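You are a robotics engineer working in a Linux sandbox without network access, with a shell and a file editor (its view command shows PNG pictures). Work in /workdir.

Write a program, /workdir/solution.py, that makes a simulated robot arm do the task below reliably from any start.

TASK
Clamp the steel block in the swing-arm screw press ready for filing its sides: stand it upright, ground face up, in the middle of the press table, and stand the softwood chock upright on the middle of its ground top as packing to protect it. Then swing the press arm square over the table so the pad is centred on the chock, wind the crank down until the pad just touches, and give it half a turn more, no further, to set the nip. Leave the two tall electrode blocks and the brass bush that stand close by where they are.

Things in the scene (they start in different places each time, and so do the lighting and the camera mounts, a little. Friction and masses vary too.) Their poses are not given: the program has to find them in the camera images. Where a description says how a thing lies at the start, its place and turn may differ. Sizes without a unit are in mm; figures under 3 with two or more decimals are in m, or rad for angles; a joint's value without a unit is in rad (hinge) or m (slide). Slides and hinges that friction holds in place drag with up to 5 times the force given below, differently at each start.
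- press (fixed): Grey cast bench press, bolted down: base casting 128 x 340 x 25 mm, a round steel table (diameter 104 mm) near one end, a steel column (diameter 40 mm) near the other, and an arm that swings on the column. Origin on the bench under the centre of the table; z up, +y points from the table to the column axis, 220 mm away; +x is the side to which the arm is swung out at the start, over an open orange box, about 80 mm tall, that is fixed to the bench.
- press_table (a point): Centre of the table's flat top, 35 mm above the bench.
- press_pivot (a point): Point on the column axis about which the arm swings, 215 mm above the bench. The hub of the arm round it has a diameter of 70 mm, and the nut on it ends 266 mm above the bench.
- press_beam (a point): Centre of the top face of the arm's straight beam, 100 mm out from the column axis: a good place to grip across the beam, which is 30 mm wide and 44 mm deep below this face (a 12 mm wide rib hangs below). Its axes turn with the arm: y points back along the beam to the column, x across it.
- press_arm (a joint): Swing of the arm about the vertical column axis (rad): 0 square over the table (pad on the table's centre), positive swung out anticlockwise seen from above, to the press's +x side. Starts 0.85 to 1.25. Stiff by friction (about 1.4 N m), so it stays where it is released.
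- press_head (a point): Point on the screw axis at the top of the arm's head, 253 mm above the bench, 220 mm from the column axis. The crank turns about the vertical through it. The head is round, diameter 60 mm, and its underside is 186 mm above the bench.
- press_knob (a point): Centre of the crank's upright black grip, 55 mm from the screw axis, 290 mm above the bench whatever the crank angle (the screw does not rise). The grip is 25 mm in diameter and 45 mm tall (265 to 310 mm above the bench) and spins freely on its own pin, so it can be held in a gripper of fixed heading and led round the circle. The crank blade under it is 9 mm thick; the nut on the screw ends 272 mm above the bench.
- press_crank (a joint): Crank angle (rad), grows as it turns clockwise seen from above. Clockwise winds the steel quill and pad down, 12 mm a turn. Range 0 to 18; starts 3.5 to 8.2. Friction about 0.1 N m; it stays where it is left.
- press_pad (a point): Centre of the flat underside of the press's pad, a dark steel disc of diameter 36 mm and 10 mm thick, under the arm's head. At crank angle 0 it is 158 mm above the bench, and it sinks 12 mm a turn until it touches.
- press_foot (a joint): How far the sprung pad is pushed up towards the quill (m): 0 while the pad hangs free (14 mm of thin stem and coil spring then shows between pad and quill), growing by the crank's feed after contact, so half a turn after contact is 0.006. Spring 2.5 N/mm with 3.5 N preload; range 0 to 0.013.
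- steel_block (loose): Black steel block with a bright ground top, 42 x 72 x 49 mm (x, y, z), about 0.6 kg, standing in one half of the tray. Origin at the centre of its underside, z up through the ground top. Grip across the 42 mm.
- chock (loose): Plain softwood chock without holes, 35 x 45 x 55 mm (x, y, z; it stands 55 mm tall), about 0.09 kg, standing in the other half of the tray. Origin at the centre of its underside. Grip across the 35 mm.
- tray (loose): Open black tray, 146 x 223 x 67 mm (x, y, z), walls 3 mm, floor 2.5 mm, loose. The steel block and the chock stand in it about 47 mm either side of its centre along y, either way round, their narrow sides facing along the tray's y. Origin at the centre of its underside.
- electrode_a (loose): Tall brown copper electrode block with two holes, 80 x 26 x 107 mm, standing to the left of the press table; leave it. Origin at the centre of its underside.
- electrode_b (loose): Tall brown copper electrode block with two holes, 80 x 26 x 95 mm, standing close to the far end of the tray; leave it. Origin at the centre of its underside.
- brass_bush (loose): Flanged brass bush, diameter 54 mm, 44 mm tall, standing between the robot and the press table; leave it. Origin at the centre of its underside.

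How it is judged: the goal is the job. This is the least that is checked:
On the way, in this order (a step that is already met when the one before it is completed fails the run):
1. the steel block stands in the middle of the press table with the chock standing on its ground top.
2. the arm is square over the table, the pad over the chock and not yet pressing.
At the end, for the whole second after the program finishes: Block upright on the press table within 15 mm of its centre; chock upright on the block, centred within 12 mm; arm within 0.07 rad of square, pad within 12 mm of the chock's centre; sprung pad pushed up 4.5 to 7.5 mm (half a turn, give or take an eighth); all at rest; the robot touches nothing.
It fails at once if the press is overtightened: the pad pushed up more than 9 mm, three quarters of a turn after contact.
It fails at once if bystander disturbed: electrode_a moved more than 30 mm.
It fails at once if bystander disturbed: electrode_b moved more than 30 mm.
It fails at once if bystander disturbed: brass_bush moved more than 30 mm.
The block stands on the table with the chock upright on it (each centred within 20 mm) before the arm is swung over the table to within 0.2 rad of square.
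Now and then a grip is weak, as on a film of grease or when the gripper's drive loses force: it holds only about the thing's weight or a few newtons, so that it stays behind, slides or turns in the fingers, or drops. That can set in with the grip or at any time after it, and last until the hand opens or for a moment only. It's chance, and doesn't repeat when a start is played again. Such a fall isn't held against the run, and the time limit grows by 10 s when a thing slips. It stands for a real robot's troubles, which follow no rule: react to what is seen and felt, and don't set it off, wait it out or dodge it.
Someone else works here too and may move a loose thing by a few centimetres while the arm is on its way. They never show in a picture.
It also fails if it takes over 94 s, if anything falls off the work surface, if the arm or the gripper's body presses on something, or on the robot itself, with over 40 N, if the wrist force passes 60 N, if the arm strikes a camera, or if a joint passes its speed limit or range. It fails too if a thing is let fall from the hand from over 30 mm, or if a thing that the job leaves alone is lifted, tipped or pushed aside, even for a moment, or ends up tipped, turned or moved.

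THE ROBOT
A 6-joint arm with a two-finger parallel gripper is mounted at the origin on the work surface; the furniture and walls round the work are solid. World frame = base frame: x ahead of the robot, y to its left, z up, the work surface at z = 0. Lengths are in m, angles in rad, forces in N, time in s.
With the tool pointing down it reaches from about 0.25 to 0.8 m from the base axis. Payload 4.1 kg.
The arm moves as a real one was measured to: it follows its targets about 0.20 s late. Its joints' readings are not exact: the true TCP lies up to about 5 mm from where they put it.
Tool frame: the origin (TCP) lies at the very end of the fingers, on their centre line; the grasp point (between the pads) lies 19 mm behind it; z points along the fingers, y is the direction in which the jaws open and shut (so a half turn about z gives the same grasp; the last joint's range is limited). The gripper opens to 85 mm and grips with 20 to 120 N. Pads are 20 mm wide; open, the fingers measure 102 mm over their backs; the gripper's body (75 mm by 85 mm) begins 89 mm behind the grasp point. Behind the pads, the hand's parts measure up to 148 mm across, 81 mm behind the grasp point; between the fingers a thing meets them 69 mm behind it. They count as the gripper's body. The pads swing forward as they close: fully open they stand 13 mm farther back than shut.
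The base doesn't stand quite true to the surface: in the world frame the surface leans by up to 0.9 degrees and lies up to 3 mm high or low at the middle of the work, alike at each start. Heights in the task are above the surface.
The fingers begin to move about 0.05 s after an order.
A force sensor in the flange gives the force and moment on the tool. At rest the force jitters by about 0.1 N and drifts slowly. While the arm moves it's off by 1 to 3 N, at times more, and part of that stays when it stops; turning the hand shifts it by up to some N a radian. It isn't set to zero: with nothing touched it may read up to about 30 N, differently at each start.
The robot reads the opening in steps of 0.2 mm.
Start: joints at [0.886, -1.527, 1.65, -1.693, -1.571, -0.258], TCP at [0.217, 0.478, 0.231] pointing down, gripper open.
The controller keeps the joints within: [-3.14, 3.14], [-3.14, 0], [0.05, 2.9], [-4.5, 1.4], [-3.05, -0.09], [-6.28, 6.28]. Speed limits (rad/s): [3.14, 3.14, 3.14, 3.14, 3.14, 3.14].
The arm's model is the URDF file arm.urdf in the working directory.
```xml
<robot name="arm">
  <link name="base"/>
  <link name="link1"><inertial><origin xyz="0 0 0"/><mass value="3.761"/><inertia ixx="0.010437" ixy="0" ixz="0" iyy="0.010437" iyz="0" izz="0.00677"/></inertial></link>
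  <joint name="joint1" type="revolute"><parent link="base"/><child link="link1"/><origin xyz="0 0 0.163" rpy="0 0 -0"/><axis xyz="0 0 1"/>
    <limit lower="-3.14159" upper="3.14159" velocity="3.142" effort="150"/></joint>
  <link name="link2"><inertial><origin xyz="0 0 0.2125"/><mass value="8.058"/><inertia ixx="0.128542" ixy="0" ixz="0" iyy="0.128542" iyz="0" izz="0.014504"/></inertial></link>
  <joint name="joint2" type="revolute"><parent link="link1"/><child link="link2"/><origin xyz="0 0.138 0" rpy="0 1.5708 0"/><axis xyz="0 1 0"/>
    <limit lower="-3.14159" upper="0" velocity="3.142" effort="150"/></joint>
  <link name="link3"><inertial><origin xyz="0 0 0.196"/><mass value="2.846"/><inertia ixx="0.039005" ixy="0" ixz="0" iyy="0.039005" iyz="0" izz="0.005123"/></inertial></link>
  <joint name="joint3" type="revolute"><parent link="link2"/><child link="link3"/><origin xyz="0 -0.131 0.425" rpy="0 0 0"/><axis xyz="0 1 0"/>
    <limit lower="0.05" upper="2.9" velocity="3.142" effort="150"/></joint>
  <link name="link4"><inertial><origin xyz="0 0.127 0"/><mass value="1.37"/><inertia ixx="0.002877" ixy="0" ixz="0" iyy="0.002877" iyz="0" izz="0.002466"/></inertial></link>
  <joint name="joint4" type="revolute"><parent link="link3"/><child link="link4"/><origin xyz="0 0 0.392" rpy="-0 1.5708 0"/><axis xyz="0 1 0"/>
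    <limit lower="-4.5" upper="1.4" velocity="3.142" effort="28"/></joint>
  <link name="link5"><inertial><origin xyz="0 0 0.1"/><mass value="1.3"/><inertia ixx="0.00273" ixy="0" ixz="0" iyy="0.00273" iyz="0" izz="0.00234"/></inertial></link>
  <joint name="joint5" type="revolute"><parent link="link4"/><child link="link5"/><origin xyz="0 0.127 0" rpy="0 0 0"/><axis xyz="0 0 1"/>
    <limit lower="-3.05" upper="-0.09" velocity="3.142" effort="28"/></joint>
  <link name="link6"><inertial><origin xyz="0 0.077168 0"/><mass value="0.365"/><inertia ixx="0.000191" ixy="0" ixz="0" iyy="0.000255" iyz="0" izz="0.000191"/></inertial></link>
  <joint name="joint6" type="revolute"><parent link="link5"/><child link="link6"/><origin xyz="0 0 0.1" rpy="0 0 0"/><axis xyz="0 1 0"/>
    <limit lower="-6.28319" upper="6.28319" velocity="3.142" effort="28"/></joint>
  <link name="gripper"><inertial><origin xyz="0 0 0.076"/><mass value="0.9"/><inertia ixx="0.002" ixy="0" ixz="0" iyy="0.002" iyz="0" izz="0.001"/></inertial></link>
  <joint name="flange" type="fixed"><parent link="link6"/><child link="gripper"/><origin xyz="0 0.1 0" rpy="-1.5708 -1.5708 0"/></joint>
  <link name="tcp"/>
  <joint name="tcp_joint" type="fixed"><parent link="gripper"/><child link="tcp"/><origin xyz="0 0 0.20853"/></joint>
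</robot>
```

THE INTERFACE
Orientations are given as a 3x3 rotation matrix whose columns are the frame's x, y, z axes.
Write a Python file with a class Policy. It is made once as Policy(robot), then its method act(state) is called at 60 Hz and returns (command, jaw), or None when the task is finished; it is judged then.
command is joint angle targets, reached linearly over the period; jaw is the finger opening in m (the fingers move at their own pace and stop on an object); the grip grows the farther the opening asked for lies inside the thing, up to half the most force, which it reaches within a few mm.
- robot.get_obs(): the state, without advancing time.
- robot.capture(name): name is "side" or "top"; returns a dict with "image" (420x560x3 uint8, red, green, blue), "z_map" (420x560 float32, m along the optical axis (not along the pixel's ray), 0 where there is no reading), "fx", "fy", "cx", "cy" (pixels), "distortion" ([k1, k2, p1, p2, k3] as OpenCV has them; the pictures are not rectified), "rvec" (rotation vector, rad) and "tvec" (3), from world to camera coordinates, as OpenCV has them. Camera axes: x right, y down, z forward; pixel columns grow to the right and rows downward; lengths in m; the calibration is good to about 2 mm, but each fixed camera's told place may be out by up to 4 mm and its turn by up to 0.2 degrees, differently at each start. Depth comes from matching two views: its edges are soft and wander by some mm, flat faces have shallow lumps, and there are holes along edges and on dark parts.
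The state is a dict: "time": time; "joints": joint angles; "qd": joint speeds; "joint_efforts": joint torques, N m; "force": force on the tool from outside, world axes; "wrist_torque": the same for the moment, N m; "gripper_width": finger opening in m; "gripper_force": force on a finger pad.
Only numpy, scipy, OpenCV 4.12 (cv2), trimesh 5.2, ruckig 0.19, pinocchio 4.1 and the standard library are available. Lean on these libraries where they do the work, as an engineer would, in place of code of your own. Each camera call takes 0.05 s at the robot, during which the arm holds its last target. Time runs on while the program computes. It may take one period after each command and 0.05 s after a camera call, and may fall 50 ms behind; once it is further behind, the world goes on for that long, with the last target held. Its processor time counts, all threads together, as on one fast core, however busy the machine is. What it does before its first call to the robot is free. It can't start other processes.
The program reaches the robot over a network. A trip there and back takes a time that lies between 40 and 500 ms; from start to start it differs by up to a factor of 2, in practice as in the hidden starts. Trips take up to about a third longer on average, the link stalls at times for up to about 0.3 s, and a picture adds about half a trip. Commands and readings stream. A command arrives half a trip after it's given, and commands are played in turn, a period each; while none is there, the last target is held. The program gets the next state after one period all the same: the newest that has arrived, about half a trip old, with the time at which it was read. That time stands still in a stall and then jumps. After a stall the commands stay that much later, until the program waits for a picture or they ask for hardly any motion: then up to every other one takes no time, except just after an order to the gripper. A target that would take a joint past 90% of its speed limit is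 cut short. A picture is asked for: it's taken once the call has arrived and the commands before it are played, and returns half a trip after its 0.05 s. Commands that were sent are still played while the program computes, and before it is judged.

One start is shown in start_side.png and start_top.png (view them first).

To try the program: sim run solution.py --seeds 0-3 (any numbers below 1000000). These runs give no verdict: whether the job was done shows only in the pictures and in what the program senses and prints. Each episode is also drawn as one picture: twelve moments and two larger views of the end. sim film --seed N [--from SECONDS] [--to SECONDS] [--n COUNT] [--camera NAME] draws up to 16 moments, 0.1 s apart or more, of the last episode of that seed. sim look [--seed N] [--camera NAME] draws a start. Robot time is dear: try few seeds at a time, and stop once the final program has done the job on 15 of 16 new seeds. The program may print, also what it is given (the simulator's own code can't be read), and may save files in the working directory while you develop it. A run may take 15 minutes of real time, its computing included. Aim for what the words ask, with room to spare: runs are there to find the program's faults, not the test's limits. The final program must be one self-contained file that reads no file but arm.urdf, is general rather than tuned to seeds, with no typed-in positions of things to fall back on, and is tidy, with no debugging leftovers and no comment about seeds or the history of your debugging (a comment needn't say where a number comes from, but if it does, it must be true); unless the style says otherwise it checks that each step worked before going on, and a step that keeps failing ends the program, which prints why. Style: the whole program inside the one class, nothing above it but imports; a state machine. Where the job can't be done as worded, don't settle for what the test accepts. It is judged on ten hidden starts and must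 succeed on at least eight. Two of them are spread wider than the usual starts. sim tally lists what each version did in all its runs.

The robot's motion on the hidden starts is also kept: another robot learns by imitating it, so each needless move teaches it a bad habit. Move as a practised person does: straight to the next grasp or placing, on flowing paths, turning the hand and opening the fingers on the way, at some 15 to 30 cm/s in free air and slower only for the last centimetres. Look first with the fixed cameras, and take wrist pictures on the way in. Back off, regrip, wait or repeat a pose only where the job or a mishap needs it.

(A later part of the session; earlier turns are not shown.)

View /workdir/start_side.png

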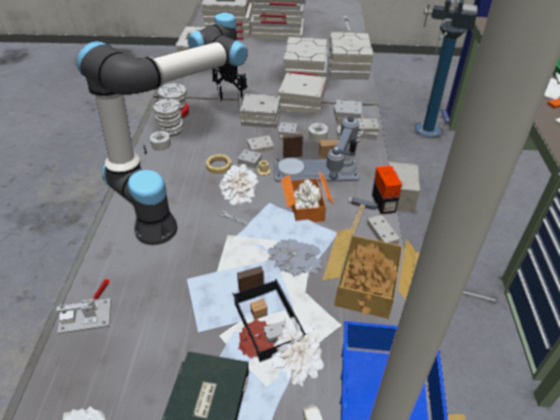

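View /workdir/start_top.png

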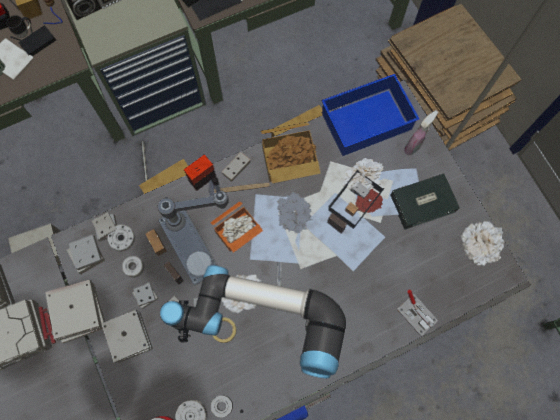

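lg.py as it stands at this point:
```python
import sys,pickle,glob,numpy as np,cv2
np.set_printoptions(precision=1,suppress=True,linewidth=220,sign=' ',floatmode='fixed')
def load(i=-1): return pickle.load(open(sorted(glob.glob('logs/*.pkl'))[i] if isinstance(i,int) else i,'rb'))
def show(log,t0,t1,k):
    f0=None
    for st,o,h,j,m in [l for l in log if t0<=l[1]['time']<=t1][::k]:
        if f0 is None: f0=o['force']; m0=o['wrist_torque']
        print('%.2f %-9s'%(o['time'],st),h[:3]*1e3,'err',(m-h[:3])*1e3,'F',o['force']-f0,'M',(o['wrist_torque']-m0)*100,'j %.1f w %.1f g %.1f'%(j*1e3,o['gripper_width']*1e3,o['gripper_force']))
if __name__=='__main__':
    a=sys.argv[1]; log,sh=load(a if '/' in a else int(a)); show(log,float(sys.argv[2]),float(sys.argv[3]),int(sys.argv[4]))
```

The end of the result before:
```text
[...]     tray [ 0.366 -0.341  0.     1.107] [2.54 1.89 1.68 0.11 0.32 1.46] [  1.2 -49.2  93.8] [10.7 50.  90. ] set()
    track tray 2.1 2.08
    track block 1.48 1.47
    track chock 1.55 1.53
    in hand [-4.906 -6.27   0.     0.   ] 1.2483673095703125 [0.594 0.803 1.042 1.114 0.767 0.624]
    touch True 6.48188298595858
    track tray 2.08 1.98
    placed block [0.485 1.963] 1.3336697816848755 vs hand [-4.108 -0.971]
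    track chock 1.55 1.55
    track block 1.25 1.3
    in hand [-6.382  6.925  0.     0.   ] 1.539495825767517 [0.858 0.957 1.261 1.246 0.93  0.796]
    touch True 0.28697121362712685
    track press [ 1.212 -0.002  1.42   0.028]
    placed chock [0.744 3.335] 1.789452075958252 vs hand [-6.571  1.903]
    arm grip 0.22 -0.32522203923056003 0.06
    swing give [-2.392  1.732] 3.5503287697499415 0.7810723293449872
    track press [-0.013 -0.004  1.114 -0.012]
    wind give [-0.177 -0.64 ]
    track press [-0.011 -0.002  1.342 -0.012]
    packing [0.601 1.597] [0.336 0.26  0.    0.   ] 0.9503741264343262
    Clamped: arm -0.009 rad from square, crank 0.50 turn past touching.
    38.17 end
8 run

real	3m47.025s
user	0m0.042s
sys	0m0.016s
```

```bash
cd /workdir; python3 lg.py logs/1799218764_1982.pkl 6.6 8.2 5 | cut -c1-200; echo; python3 lg.py logs/1799218764_1982.pkl 10.8 12.4 5; echo; grep -E "set_down" r.txt; python3 - <<'E'
from lg import *
for f,k in(('logs/1799218764_1980.pkl',1),('logs/1799218885_2060.pkl',0)):
    log,sh=load(f); t=[s[0] for s in sh if s[1]=='set_down'][k]; print(f); show(log,t-4.2,t,24); show(log,t,t+1.7,4)
E
```

```text
6.60 grasp     [ 406.6 -245.6   24.2] err [ 0.0 -0.0  4.4] F [ 0.0  0.0  0.0] M [ 0.0  0.0  0.0] j 66.0 w 65.9 g 0.0
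6.68 grasp     [ 406.6 -245.6   23.5] err [-0.0  0.0  2.5] F [ 0.2  0.6 -0.4] M [ 0.8  0.1  1.0] j 66.0 w 65.9 g 0.0
6.77 grasp     [ 406.6 -245.6   23.5] err [-0.1  0.1  0.5] F [-0.2  0.3 -0.8] M [ 1.7  0.9 -0.2] j 34.0 w 65.9 g 0.0
6.85 grasp     [ 406.6 -245.6   23.5] err [-0.1  0.0 -0.0] F [-0.1  0.3 -0.9] M [-0.5 -0.5 -1.6] j 34.0 w 62.5 g 0.0
6.93 grasp     [ 406.6 -245.6   23.5] err [ 0.0  0.0 -0.0] F [-0.1  0.3 -0.7] M [ 1.0  0.2  0.2] j 34.0 w 50.0 g 0.0
7.02 grasp     [ 406.6 -245.6   23.5] err [ 0.4 -0.4  0.5] F [-2.6  4.6 16.4] M [107.3  93.8  -0.4] j 34.0 w 39.0 g 60.6
7.10 carry     [ 406.6 -245.6   23.5] err [ 0.4 -0.4  0.6] F [-0.5  1.2  8.7] M [ 14.3  16.0   2.0] j 34.0 w 39.0 g 60.1
7.18 carry     [ 406.6 -245.6   24.8] err [ 0.5 -0.4 -0.6] F [ 1.2 -0.5  3.5] M [-22.6 -41.5  -1.9] j 34.0 w 38.7 g 61.0
7.27 carry     [ 406.6 -245.6   29.9] err [ 0.3 -0.3 -5.8] F [ 0.9 -0.4 -0.9] M [-21.3 -34.9  -1.0] j 34.0 w 38.7 g 60.9
7.35 carry     [ 406.6 -245.6   40.4] err [ -0.2   0.2 -15.0] F [ 0.8  1.1 -4.7] M [  7.4 -14.9  -1.0] j 34.0 w 40.4 g 30.0
7.43 carry     [ 406.6 -245.6   56.5] err [ -0.3   0.3 -25.1] F [-0.1  0.0 -4.7] M [  8.4 -12.5  -1.2] j 34.0 w 40.4 g 26.3
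7.52 carry     [ 406.6 -245.6   77.4] err [ -0.2   0.3 -34.5] F [-0.0  0.6 -3.8] M [  9.2 -13.6  -0.2] j 34.0 w 40.4 g 19.4
7.60 carry     [ 406.6 -245.6   98.0] err [ -0.2   0.2 -38.2] F [ 0.4  1.7 -1.7] M [-0.0  2.2 -1.0] j 34.0 w 34.1 g 0.0
7.68 search    [ 406.6 -245.6  101.9] err [ -0.0   0.0 -20.8] F [-0.1  1.9 -2.7] M [ 1.0  4.1 -0.9] j 85.0 w 34.1 g 0.0
7.77 search    [ 406.6 -245.6  101.9] err [ 0.5 -0.5 -3.7] F [ 0.4  0.2  1.7] M [-1.6  1.3 -1.1] j 85.0 w 34.1 g 0.0
7.85 search    [ 406.6 -245.6  101.9] err [ 0.3 -0.3  0.2] F [ 0.2  0.7 -1.1] M [ 1.7  2.3 -1.5] j 85.0 w 44.8 g 0.0
7.93 search    [ 406.6 -245.6  103.1] err [ 0.1 -0.1 -0.9] F [-0.2  0.5 -1.4] M [-0.7  3.7 -0.9] j 85.0 w 57.3 g 0.0
8.02 search    [ 406.6 -245.6  107.8] err [-0.0  0.0 -5.5] F [-0.2  0.5 -1.3] M [ 0.8  1.5 -0.7] j 85.0 w 69.8 g 0.0
8.10 search    [ 406.6 -245.6  114.7] err [ -0.1   0.1 -10.8] F [-0.4  0.7 -2.0] M [ 0.7  2.7 -1.2] j 85.0 w 82.3 g 0.0
8.18 search    [ 406.6 -245.6  121.2] err [ -0.1   0.1 -12.1] F [-0.4  0.5 -2.5] M [ 0.2  3.5 -0.3] j 85.0 w 85.0 g 0.0

10.80 grasp     [ 406.6 -245.6   23.5] err [-0.0  0.0  2.5] F [ 0.0  0.0  0.0] M [ 0.0  0.0  0.0] j 66.0 w 65.9 g 0.0
10.88 grasp     [ 406.6 -245.6   23.5] err [-0.0  0.1  0.6] F [ 0.3  0.2 -0.0] M [ 0.7 -0.7  1.2] j 34.0 w 65.9 g 0.0
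10.97 grasp     [ 406.6 -245.6   23.5] err [-0.0  0.1 -0.0] F [ 0.8  0.2 -0.1] M [ 1.1  0.3  2.2] j 34.0 w 62.5 g 0.0
11.05 grasp     [ 406.6 -245.6   23.5] err [-0.0  0.0 -0.1] F [ 0.9  0.3  0.0] M [ 2.4 -0.2  1.1] j 34.0 w 50.0 g 0.0
11.13 grasp     [ 406.6 -245.6   23.5] err [ 0.2 -0.4  0.4] F [-2.6  3.7 15.1] M [  95.8  110.9    1.7] j 34.0 w 39.0 g 60.5
11.22 carry     [ 406.6 -245.6   23.5] err [ 0.3 -0.4  0.5] F [ 0.2  0.1  8.2] M [-1.0 25.0  1.9] j 34.0 w 39.0 g 60.4
11.31 carry     [ 406.6 -245.6   24.8] err [ 0.3 -0.4 -0.8] F [ 1.6 -0.6  4.0] M [-19.2 -32.4   0.5] j 34.0 w 38.7 g 61.1
11.37 carry     [ 406.6 -245.6   29.9] err [ 0.3 -0.4 -5.8] F [ 1.5 -1.1  1.5] M [-32.8 -33.7  -0.1] j 34.0 w 38.7 g 61.1
11.37 carry     [ 406.6 -245.6   40.4] err [  0.3  -0.4 -16.4] F [ 1.5 -1.1  1.5] M [-32.8 -33.7  -0.1] j 34.0 w 38.7 g 61.1
11.37 carry     [ 406.6 -245.6   56.5] err [  0.3  -0.4 -32.5] F [ 1.5 -1.1  1.5] M [-32.8 -33.7  -0.1] j 34.0 w 38.7 g 61.1
11.64 carry     [ 406.6 -245.6   77.4] err [ -0.2   0.2 -47.9] F [ 0.7 -0.1 -4.3] M [-1.3  6.5  2.0] j 34.0 w 39.2 g 45.7
11.72 carry     [ 406.6 -245.6  100.5] err [ -0.2   0.2 -70.3] F [ 0.8 -0.8 -4.8] M [-5.8 -2.4 -0.0] j 34.0 w 39.2 g 45.1
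11.80 carry     [ 406.4 -243.5  123.7] err [ -0.3  -1.7 -90.3] F [ 0.6 -0.6 -6.2] M [ 5.8 -7.7  0.9] j 34.0 w 39.2 g 42.3
11.88 carry     [ 405.7 -232.6  143.6] err [   0.4  -12.7 -100.9] F [-0.5  1.2 -4.5] M [ 1.1  1.9  1.2] j 34.0 w 39.2 g 33.0
11.93 carry     [ 404.4 -212.7  153.6] err [   1.9  -32.6 -103.7] F [ 2.1  0.4 -1.9] M [12.5 -9.7  0.5] j 34.0 w 36.3 g 0.0
12.05 carry     [ 403.2 -195.2  155.0] err [  3.3 -50.3 -76.0] F [-0.1  1.2 -1.6] M [ 0.3  0.6 -0.2] j 34.0 w 34.1 g 0.0
12.13 search    [ 403.1 -193.5  155.0] err [  3.6 -52.1 -53.0] F [ 0.6  0.6 -0.3] M [-4.1 -1.0  2.2] j 85.0 w 34.1 g 0.0
12.22 search    [ 403.1 -193.5  155.0] err [  3.4 -49.0 -30.1] F [ 2.6 -1.1  0.6] M [-21.0  -0.1   0.5] j 85.0 w 34.1 g 0.0
12.30 search    [ 403.1 -193.5  155.0] err [  2.8 -37.4 -11.2] F [ 0.9 -1.7  1.0] M [-20.9   1.7   0.1] j 85.0 w 34.1 g 0.0
12.38 search    [ 403.1 -193.5  155.0] err [  1.5 -18.1  -1.6] F [ 0.1  0.8  0.7] M [ 11.6   3.2   0.8] j 85.0 w 34.1 g 0.0

    11.47 set_down
    22.93 set_down
    10.91 set_down
    22.20 set_down
    9.81 set_down
    19.95 set_down
    19.77 set_down
    29.98 set_down
    11.73 set_down
    23.52 set_down
    10.58 set_down
    22.08 set_down
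    10.50 set_down
    21.78 set_down
    11.21 set_down
    22.10 set_down
logs/1799218764_1980.pkl
18.00 grasp     [ 540.6 -383.8   29.9] err [ 0.0  0.0  4.4] F [ 0.0  0.0  0.0] M [ 0.0  0.0  0.0] j 59.0 w 59.0 g 0.0
18.40 grasp     [ 540.6 -383.8   29.5] err [ 0.1 -0.1  0.2] F [-2.5  0.7  8.9] M [ 44.2  51.7   1.6] j 27.0 w 32.3 g 46.5
18.80 carry     [ 540.6 -383.8   58.9] err [ -0.3   0.2 -23.9] F [-0.1  0.2 -2.7] M [-1.7 -1.4  1.1] j 27.0 w 31.8 g 60.3
19.20 carry     [ 533.0 -353.6  152.8] err [  7.0 -27.9 -31.2] F [ 0.9 -1.4 -1.5] M [-26.4  -6.3   0.4] j 27.0 w 31.8 g 60.3
19.60 carry     [ 505.6 -245.3  155.0] err [ 11.1 -43.6   0.1] F [ 0.1  0.4 -1.8] M [-3.9 -2.0  0.1] j 27.0 w 31.8 g 60.3
20.00 carry     [ 478.2 -136.9  155.0] err [ 11.0 -43.5  -0.1] F [-0.1 -1.2 -0.6] M [-1.7 -1.3 -3.0] j 27.0 w 31.8 g 60.3
20.40 carry     [450.8 -28.5 155.0] err [ 11.0 -43.5  -0.1] F [ 0.9 -0.3 -1.2] M [-5.1  0.5 -1.7] j 27.0 w 34.3 g 12.2
20.80 carry     [ 423.4   79.9  155.0] err [ 11.0 -43.5  -0.1] F [-1.6 -1.3 -2.3] M [-5.2  2.3 -5.6] j 27.0 w 31.1 g 66.3
21.20 carry     [ 419.0  189.6  155.0] err [ -6.9 -44.2   0.0] F [ 0.2 -1.2  1.0] M [-5.0 12.4 -6.6] j 27.0 w 31.1 g 66.3
21.60 carry     [ 461.8  293.0  155.0] err [-17.5 -41.6   0.0] F [-0.9 -1.0  0.1] M [-7.6  0.8 -8.7] j 27.0 w 31.1 g 66.4
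22.00 carry     [ 489.9  360.1  142.0] err [ -5.0 -11.9  10.7] F [-0.1 -0.5 -0.2] M [ 10.1  -4.2 -10.4] j 27.0 w 31.1 g 66.4
22.20 set_down  [ 489.9  360.1  139.0] err [-0.2  0.2  1.3] F [ 0.0  0.0  0.0] M [ 0.0  0.0  0.0] j 27.0 w 31.1 g 66.4
22.41 set_down  [ 489.9  360.1  138.5] err [-0.0  0.1  0.3] F [-0.6  0.1  0.8] M [-0.3  1.1 -2.2] j 27.0 w 31.1 g 66.4
22.48 set_down  [ 489.8  359.9  136.4] err [ 0.1  0.2  2.5] F [-0.6  0.1  0.8] M [ 0.4  2.0 -3.2] j 27.0 w 31.1 g 66.4
22.54 set_down  [ 489.5  359.5  132.3] err [ 0.4  0.5  6.3] F [-0.6 -0.1  1.1] M [ 0.7  0.9 -1.1] j 27.0 w 31.1 g 66.4
22.61 set_down  [ 489.3  359.2  127.7] err [ 0.5  0.8  9.5] F [-0.8  0.2  1.5] M [ 1.3  1.4 -2.2] j 27.0 w 31.1 g 66.4
22.68 set_down  [ 489.2  359.1  123.0] err [  0.5   0.6  10.9] F [-0.7  0.4  1.2] M [-0.1 -0.0 -2.7] j 27.0 w 31.1 g 66.4
22.74 set_down  [ 489.2  359.1  118.7] err [  0.2   0.3  10.9] F [-0.4  0.4  0.7] M [ 0.9  2.3 -1.0] j 27.0 w 31.1 g 66.4
22.81 set_down  [ 489.2  359.1  116.1] err [ 0.0  0.1  8.8] F [-0.4  0.2  0.8] M [-1.0  0.3 -2.4] j 27.0 w 31.1 g 66.4
22.88 set_down  [ 489.2  359.1  115.1] err [-0.1 -0.1  5.3] F [-1.1 -0.1  0.0] M [-2.1 -1.3 -0.5] j 27.0 w 31.1 g 66.4
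22.94 set_down  [ 489.2  359.1  114.5] err [-0.2 -0.1  2.5] F [-1.1  0.0 -0.5] M [-1.7  2.3 -0.8] j 27.0 w 31.1 g 66.4
23.01 set_down  [ 489.2  359.1  114.1] err [-0.1 -0.0  1.4] F [-1.5 -0.6  9.0] M [-14.5  31.3  -1.0] j 57.0 w 31.1 g 67.2
23.07 set_down  [ 489.2  359.1  114.1] err [ 0.3  0.1  1.3] F [-3.1 -1.5 14.1] M [-28.5  66.3  -0.0] j 57.0 w 31.1 g 67.7
23.14 set_down  [ 489.2  359.1  114.1] err [ 0.5  0.2  1.1] F [-0.7  0.2  2.6] M [  8.7 -12.3  -1.7] j 57.0 w 33.6 g 26.9
23.21 reach_arm [ 489.2  359.1  114.2] err [ 0.0 -0.0  0.0] F [-0.8  0.0  1.7] M [-2.8  1.2 -1.6] j 57.0 w 43.1 g 0.0
23.27 reach_arm [ 489.2  359.1  115.3] err [ 0.0  0.0 -1.2] F [-0.7 -0.2  1.8] M [-1.4  1.0 -1.6] j 57.0 w 53.2 g 0.0
23.34 reach_arm [ 489.2  359.1  119.0] err [-0.0 -0.0 -4.9] F [-0.7  0.1  1.9] M [-0.8  0.5 -2.1] j 57.0 w 56.8 g 0.0
23.41 reach_arm [ 489.2  359.1  126.1] err [ -0.1  -0.1 -11.3] F [-0.4 -0.2  1.3] M [-2.0  0.6 -1.7] j 57.0 w 57.1 g 0.0
23.48 reach_arm [ 489.2  359.1  136.8] err [ -0.1  -0.1 -19.4] F [-1.1  0.3  0.7] M [-2.8 -2.1 -0.8] j 57.0 w 57.1 g 0.0
23.54 reach_arm [ 489.2  359.1  151.0] err [ -0.2  -0.1 -28.0] F [-1.6  0.7 -1.1] M [-6.2 -1.6 -0.3] j 57.0 w 57.1 g 0.0
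23.61 reach_arm [ 489.2  359.1  168.0] err [ -0.2  -0.1 -35.9] F [-2.5 -0.8 -1.0] M [-5.7 -1.5 -1.0] j 57.0 w 57.1 g 0.0
23.68 reach_arm [ 489.2  359.1  186.4] err [ -0.2  -0.1 -41.7] F [-2.2  0.0 -1.2] M [-4.4  1.3 -1.3] j 57.0 w 57.1 g 0.0
23.74 reach_arm [ 489.2  359.1  205.1] err [ -0.1  -0.0 -44.5] F [-2.2 -0.1 -1.2] M [-3.9 -3.1 -1.6] j 57.0 w 57.1 g 0.0
23.81 reach_arm [ 489.2  359.1  223.7] err [  0.0  -0.0 -45.3] F [-0.8 -0.5 -1.3] M [-6.3 -1.3 -0.5] j 57.0 w 57.1 g 0.0
23.88 reach_arm [ 489.2  359.1  242.4] err [  0.1   0.0 -45.3] F [-0.8  1.3  0.3] M [-5.3 -2.7 -1.2] j 57.0 w 57.1 g 0.0
logs/1799218885_2060.pkl
7.01 grasp     [ 326.5 -309.4   23.5] err [-0.0 -0.0  2.3] F [ 0.0  0.0  0.0] M [ 0.0  0.0  0.0] j 66.0 w 65.9 g 0.0
7.41 carry     [ 326.5 -309.4   23.5] err [ 0.3 -0.6  0.6] F [-0.2  1.0 11.2] M [ 38.1  25.6   1.7] j 34.0 w 39.0 g 59.5
7.81 carry     [ 326.5 -309.4   73.0] err [ -0.4   0.6 -31.8] F [ 0.9  0.0 -7.0] M [ 2.3 -0.3  0.2] j 34.0 w 38.7 g 61.0
8.21 carry     [ 332.1 -267.0  155.0] err [ -4.1 -31.7 -14.7] F [-0.2 -2.9 -3.2] M [-41.6   7.3  -0.2] j 34.0 w 38.7 g 61.0
8.61 carry     [ 344.9 -168.7  155.0] err [ -4.7 -35.3  -0.2] F [-0.9 -1.6 -5.6] M [ 3.6  0.9  1.5] j 34.0 w 38.7 g 61.0
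9.01 carry     [357.8 -70.4 155.0] err [ -4.8 -35.3  -0.3] F [-0.8 -1.8 -5.6] M [ 1.7  4.4  5.7] j 34.0 w 38.7 g 61.0
9.41 carry     [ 370.7   28.0  155.0] err [ -4.8 -35.3  -0.3] F [-0.8 -0.1 -6.4] M [ 1.2  7.1  6.1] j 34.0 w 38.0 g 66.1
9.81 carry     [ 383.7  126.3  155.0] err [ -5.0 -35.4  -0.3] F [-1.0 -2.4 -5.4] M [ 0.1  8.8  8.9] j 34.0 w 38.0 g 66.1
10.21 carry     [ 409.3  222.0  155.0] err [-11.6 -34.0  -0.3] F [-1.2 -1.9 -7.4] M [-1.8 12.6 12.0] j 34.0 w 38.0 g 66.1
10.61 carry     [ 441.7  315.8  153.7] err [-11.9 -33.9   0.9] F [-1.8 -1.4 -5.8] M [-3.7  7.2 13.8] j 34.0 w 38.0 g 66.1
11.01 carry     [ 451.1  343.3   88.1] err [-0.5  0.1 18.5] F [-1.9 -0.9 -7.3] M [-0.1  6.6 15.4] j 34.0 w 38.0 g 66.2
11.21 set_down  [ 451.1  343.3   84.0] err [-0.6 -0.2  0.8] F [ 0.0  0.0  0.0] M [ 0.0  0.0  0.0] j 34.0 w 38.0 g 66.2
11.39 set_down  [ 451.3  343.4   83.6] err [-0.5 -0.3 -0.2] F [-0.0  0.1  1.0] M [ 2.3 -3.7 -0.6] j 34.0 w 38.0 g 66.2
11.46 set_down  [ 452.2  344.0   81.7] err [-1.4 -0.8  1.7] F [ 0.1  0.2  1.2] M [ 1.1  0.5 -1.7] j 34.0 w 38.0 g 66.2
11.53 set_down  [ 453.8  345.0   78.1] err [-2.8 -1.7  5.0] F [-0.4 -0.0  1.4] M [-2.0  3.9 -2.2] j 34.0 w 38.0 g 66.2
11.59 set_down  [ 455.2  345.8   73.7] err [-3.3 -2.0  7.7] F [-0.8 -0.1  1.0] M [-1.9  3.5 -1.8] j 34.0 w 38.0 g 66.2
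11.66 set_down  [ 455.7  346.2   69.3] err [-2.4 -1.5  9.0] F [-0.1  0.0  1.1] M [ 2.4 -3.5 -0.8] j 34.0 w 38.0 g 66.2
11.72 set_down  [ 455.7  346.2   65.9] err [-1.1 -0.7  8.2] F [ 0.7  0.4  1.1] M [ 4.9 -8.0 -2.2] j 34.0 w 38.0 g 66.2
11.79 set_down  [ 455.7  346.2   64.5] err [-0.5 -0.3  5.2] F [ 0.9 -0.0  1.0] M [ 4.2 -7.6  1.1] j 34.0 w 38.0 g 66.2
11.86 set_down  [ 455.7  346.2   63.9] err [-0.4 -0.2  2.2] F [-0.5  0.6  0.4] M [ 2.8 -1.3 -1.3] j 34.0 w 38.0 g 66.2
11.93 set_down  [ 455.7  346.2   63.3] err [-0.5 -0.2  0.9] F [-0.3  0.5  0.4] M [ 2.3 -1.6 -1.1] j 34.0 w 38.0 g 66.2
11.99 set_down  [ 455.7  346.2   62.7] err [-0.4 -0.2  0.7] F [ 0.1  0.7  1.2] M [ 1.0 -0.5 -0.4] j 34.0 w 38.0 g 66.2
12.06 set_down  [ 455.7  346.2   62.1] err [-0.3 -0.1  0.8] F [-0.1  0.1  3.6] M [-1.9 -0.8  1.3] j 34.0 w 38.0 g 66.3
12.12 set_down  [ 455.7  346.2   61.5] err [-0.1 -0.1  1.0] F [ 0.0 -0.8  8.2] M [-25.8  28.5   2.8] j 34.0 w 38.0 g 66.7
12.19 set_down  [ 455.7  346.2   61.5] err [ 0.0 -0.0  0.8] F [-0.4 -1.4 12.2] M [-45.4  52.0   6.2] j 64.0 w 38.0 g 67.0
12.26 set_down  [ 455.7  346.2   61.5] err [ 0.1  0.0  0.5] F [-1.5  0.3  9.3] M [ 19.1  58.1   2.4] j 64.0 w 40.7 g 27.4
12.32 reach     [ 455.7  346.2   61.6] err [-0.0 -0.0 -0.0] F [ 0.0  0.3  6.3] M [ 1.5 -1.4 -1.2] j 64.0 w 50.2 g 0.0
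12.39 reach     [ 455.7  346.2   62.7] err [ 0.0  0.0 -1.3] F [ 0.0  0.0  6.2] M [ 1.1 -1.6 -0.8] j 64.0 w 60.3 g 0.0
12.46 reach     [ 455.7  346.2   66.4] err [-0.1 -0.0 -4.8] F [-0.0  0.3  6.0] M [ 0.3 -0.9  0.2] j 64.0 w 63.9 g 0.0
12.53 reach     [ 455.7  346.2   73.5] err [ -0.1  -0.0 -10.9] F [-0.5 -0.1  5.6] M [ 1.3 -1.4 -0.4] j 64.0 w 63.9 g 0.0
12.59 reach     [ 455.7  346.2   84.2] err [ -0.2  -0.1 -18.3] F [ 0.3 -0.0  5.2] M [ 0.4  0.3 -0.9] j 64.0 w 63.9 g 0.0
12.66 reach     [ 455.7  346.2   98.4] err [ -0.2  -0.2 -26.0] F [-0.7  0.6  3.7] M [-0.2  0.9 -1.8] j 64.0 w 63.9 g 0.0
12.72 reach     [ 455.6  345.9  115.4] err [ -0.2   0.1 -33.0] F [-0.4 -0.2  4.0] M [ 0.1 -0.9 -0.5] j 64.0 w 63.9 g 0.0
12.79 reach     [ 454.3  341.9  133.1] err [  1.3   4.2 -37.3] F [ 1.0  0.2  4.2] M [-1.3 -1.3 -0.9] j 64.0 w 63.9 g 0.0
12.86 reach     [ 450.7  331.4  147.0] err [  4.8  14.2 -34.7] F [ 0.1  1.6  5.1] M [13.3 -5.0 -0.0] j 64.0 w 63.9 g 0.0
```

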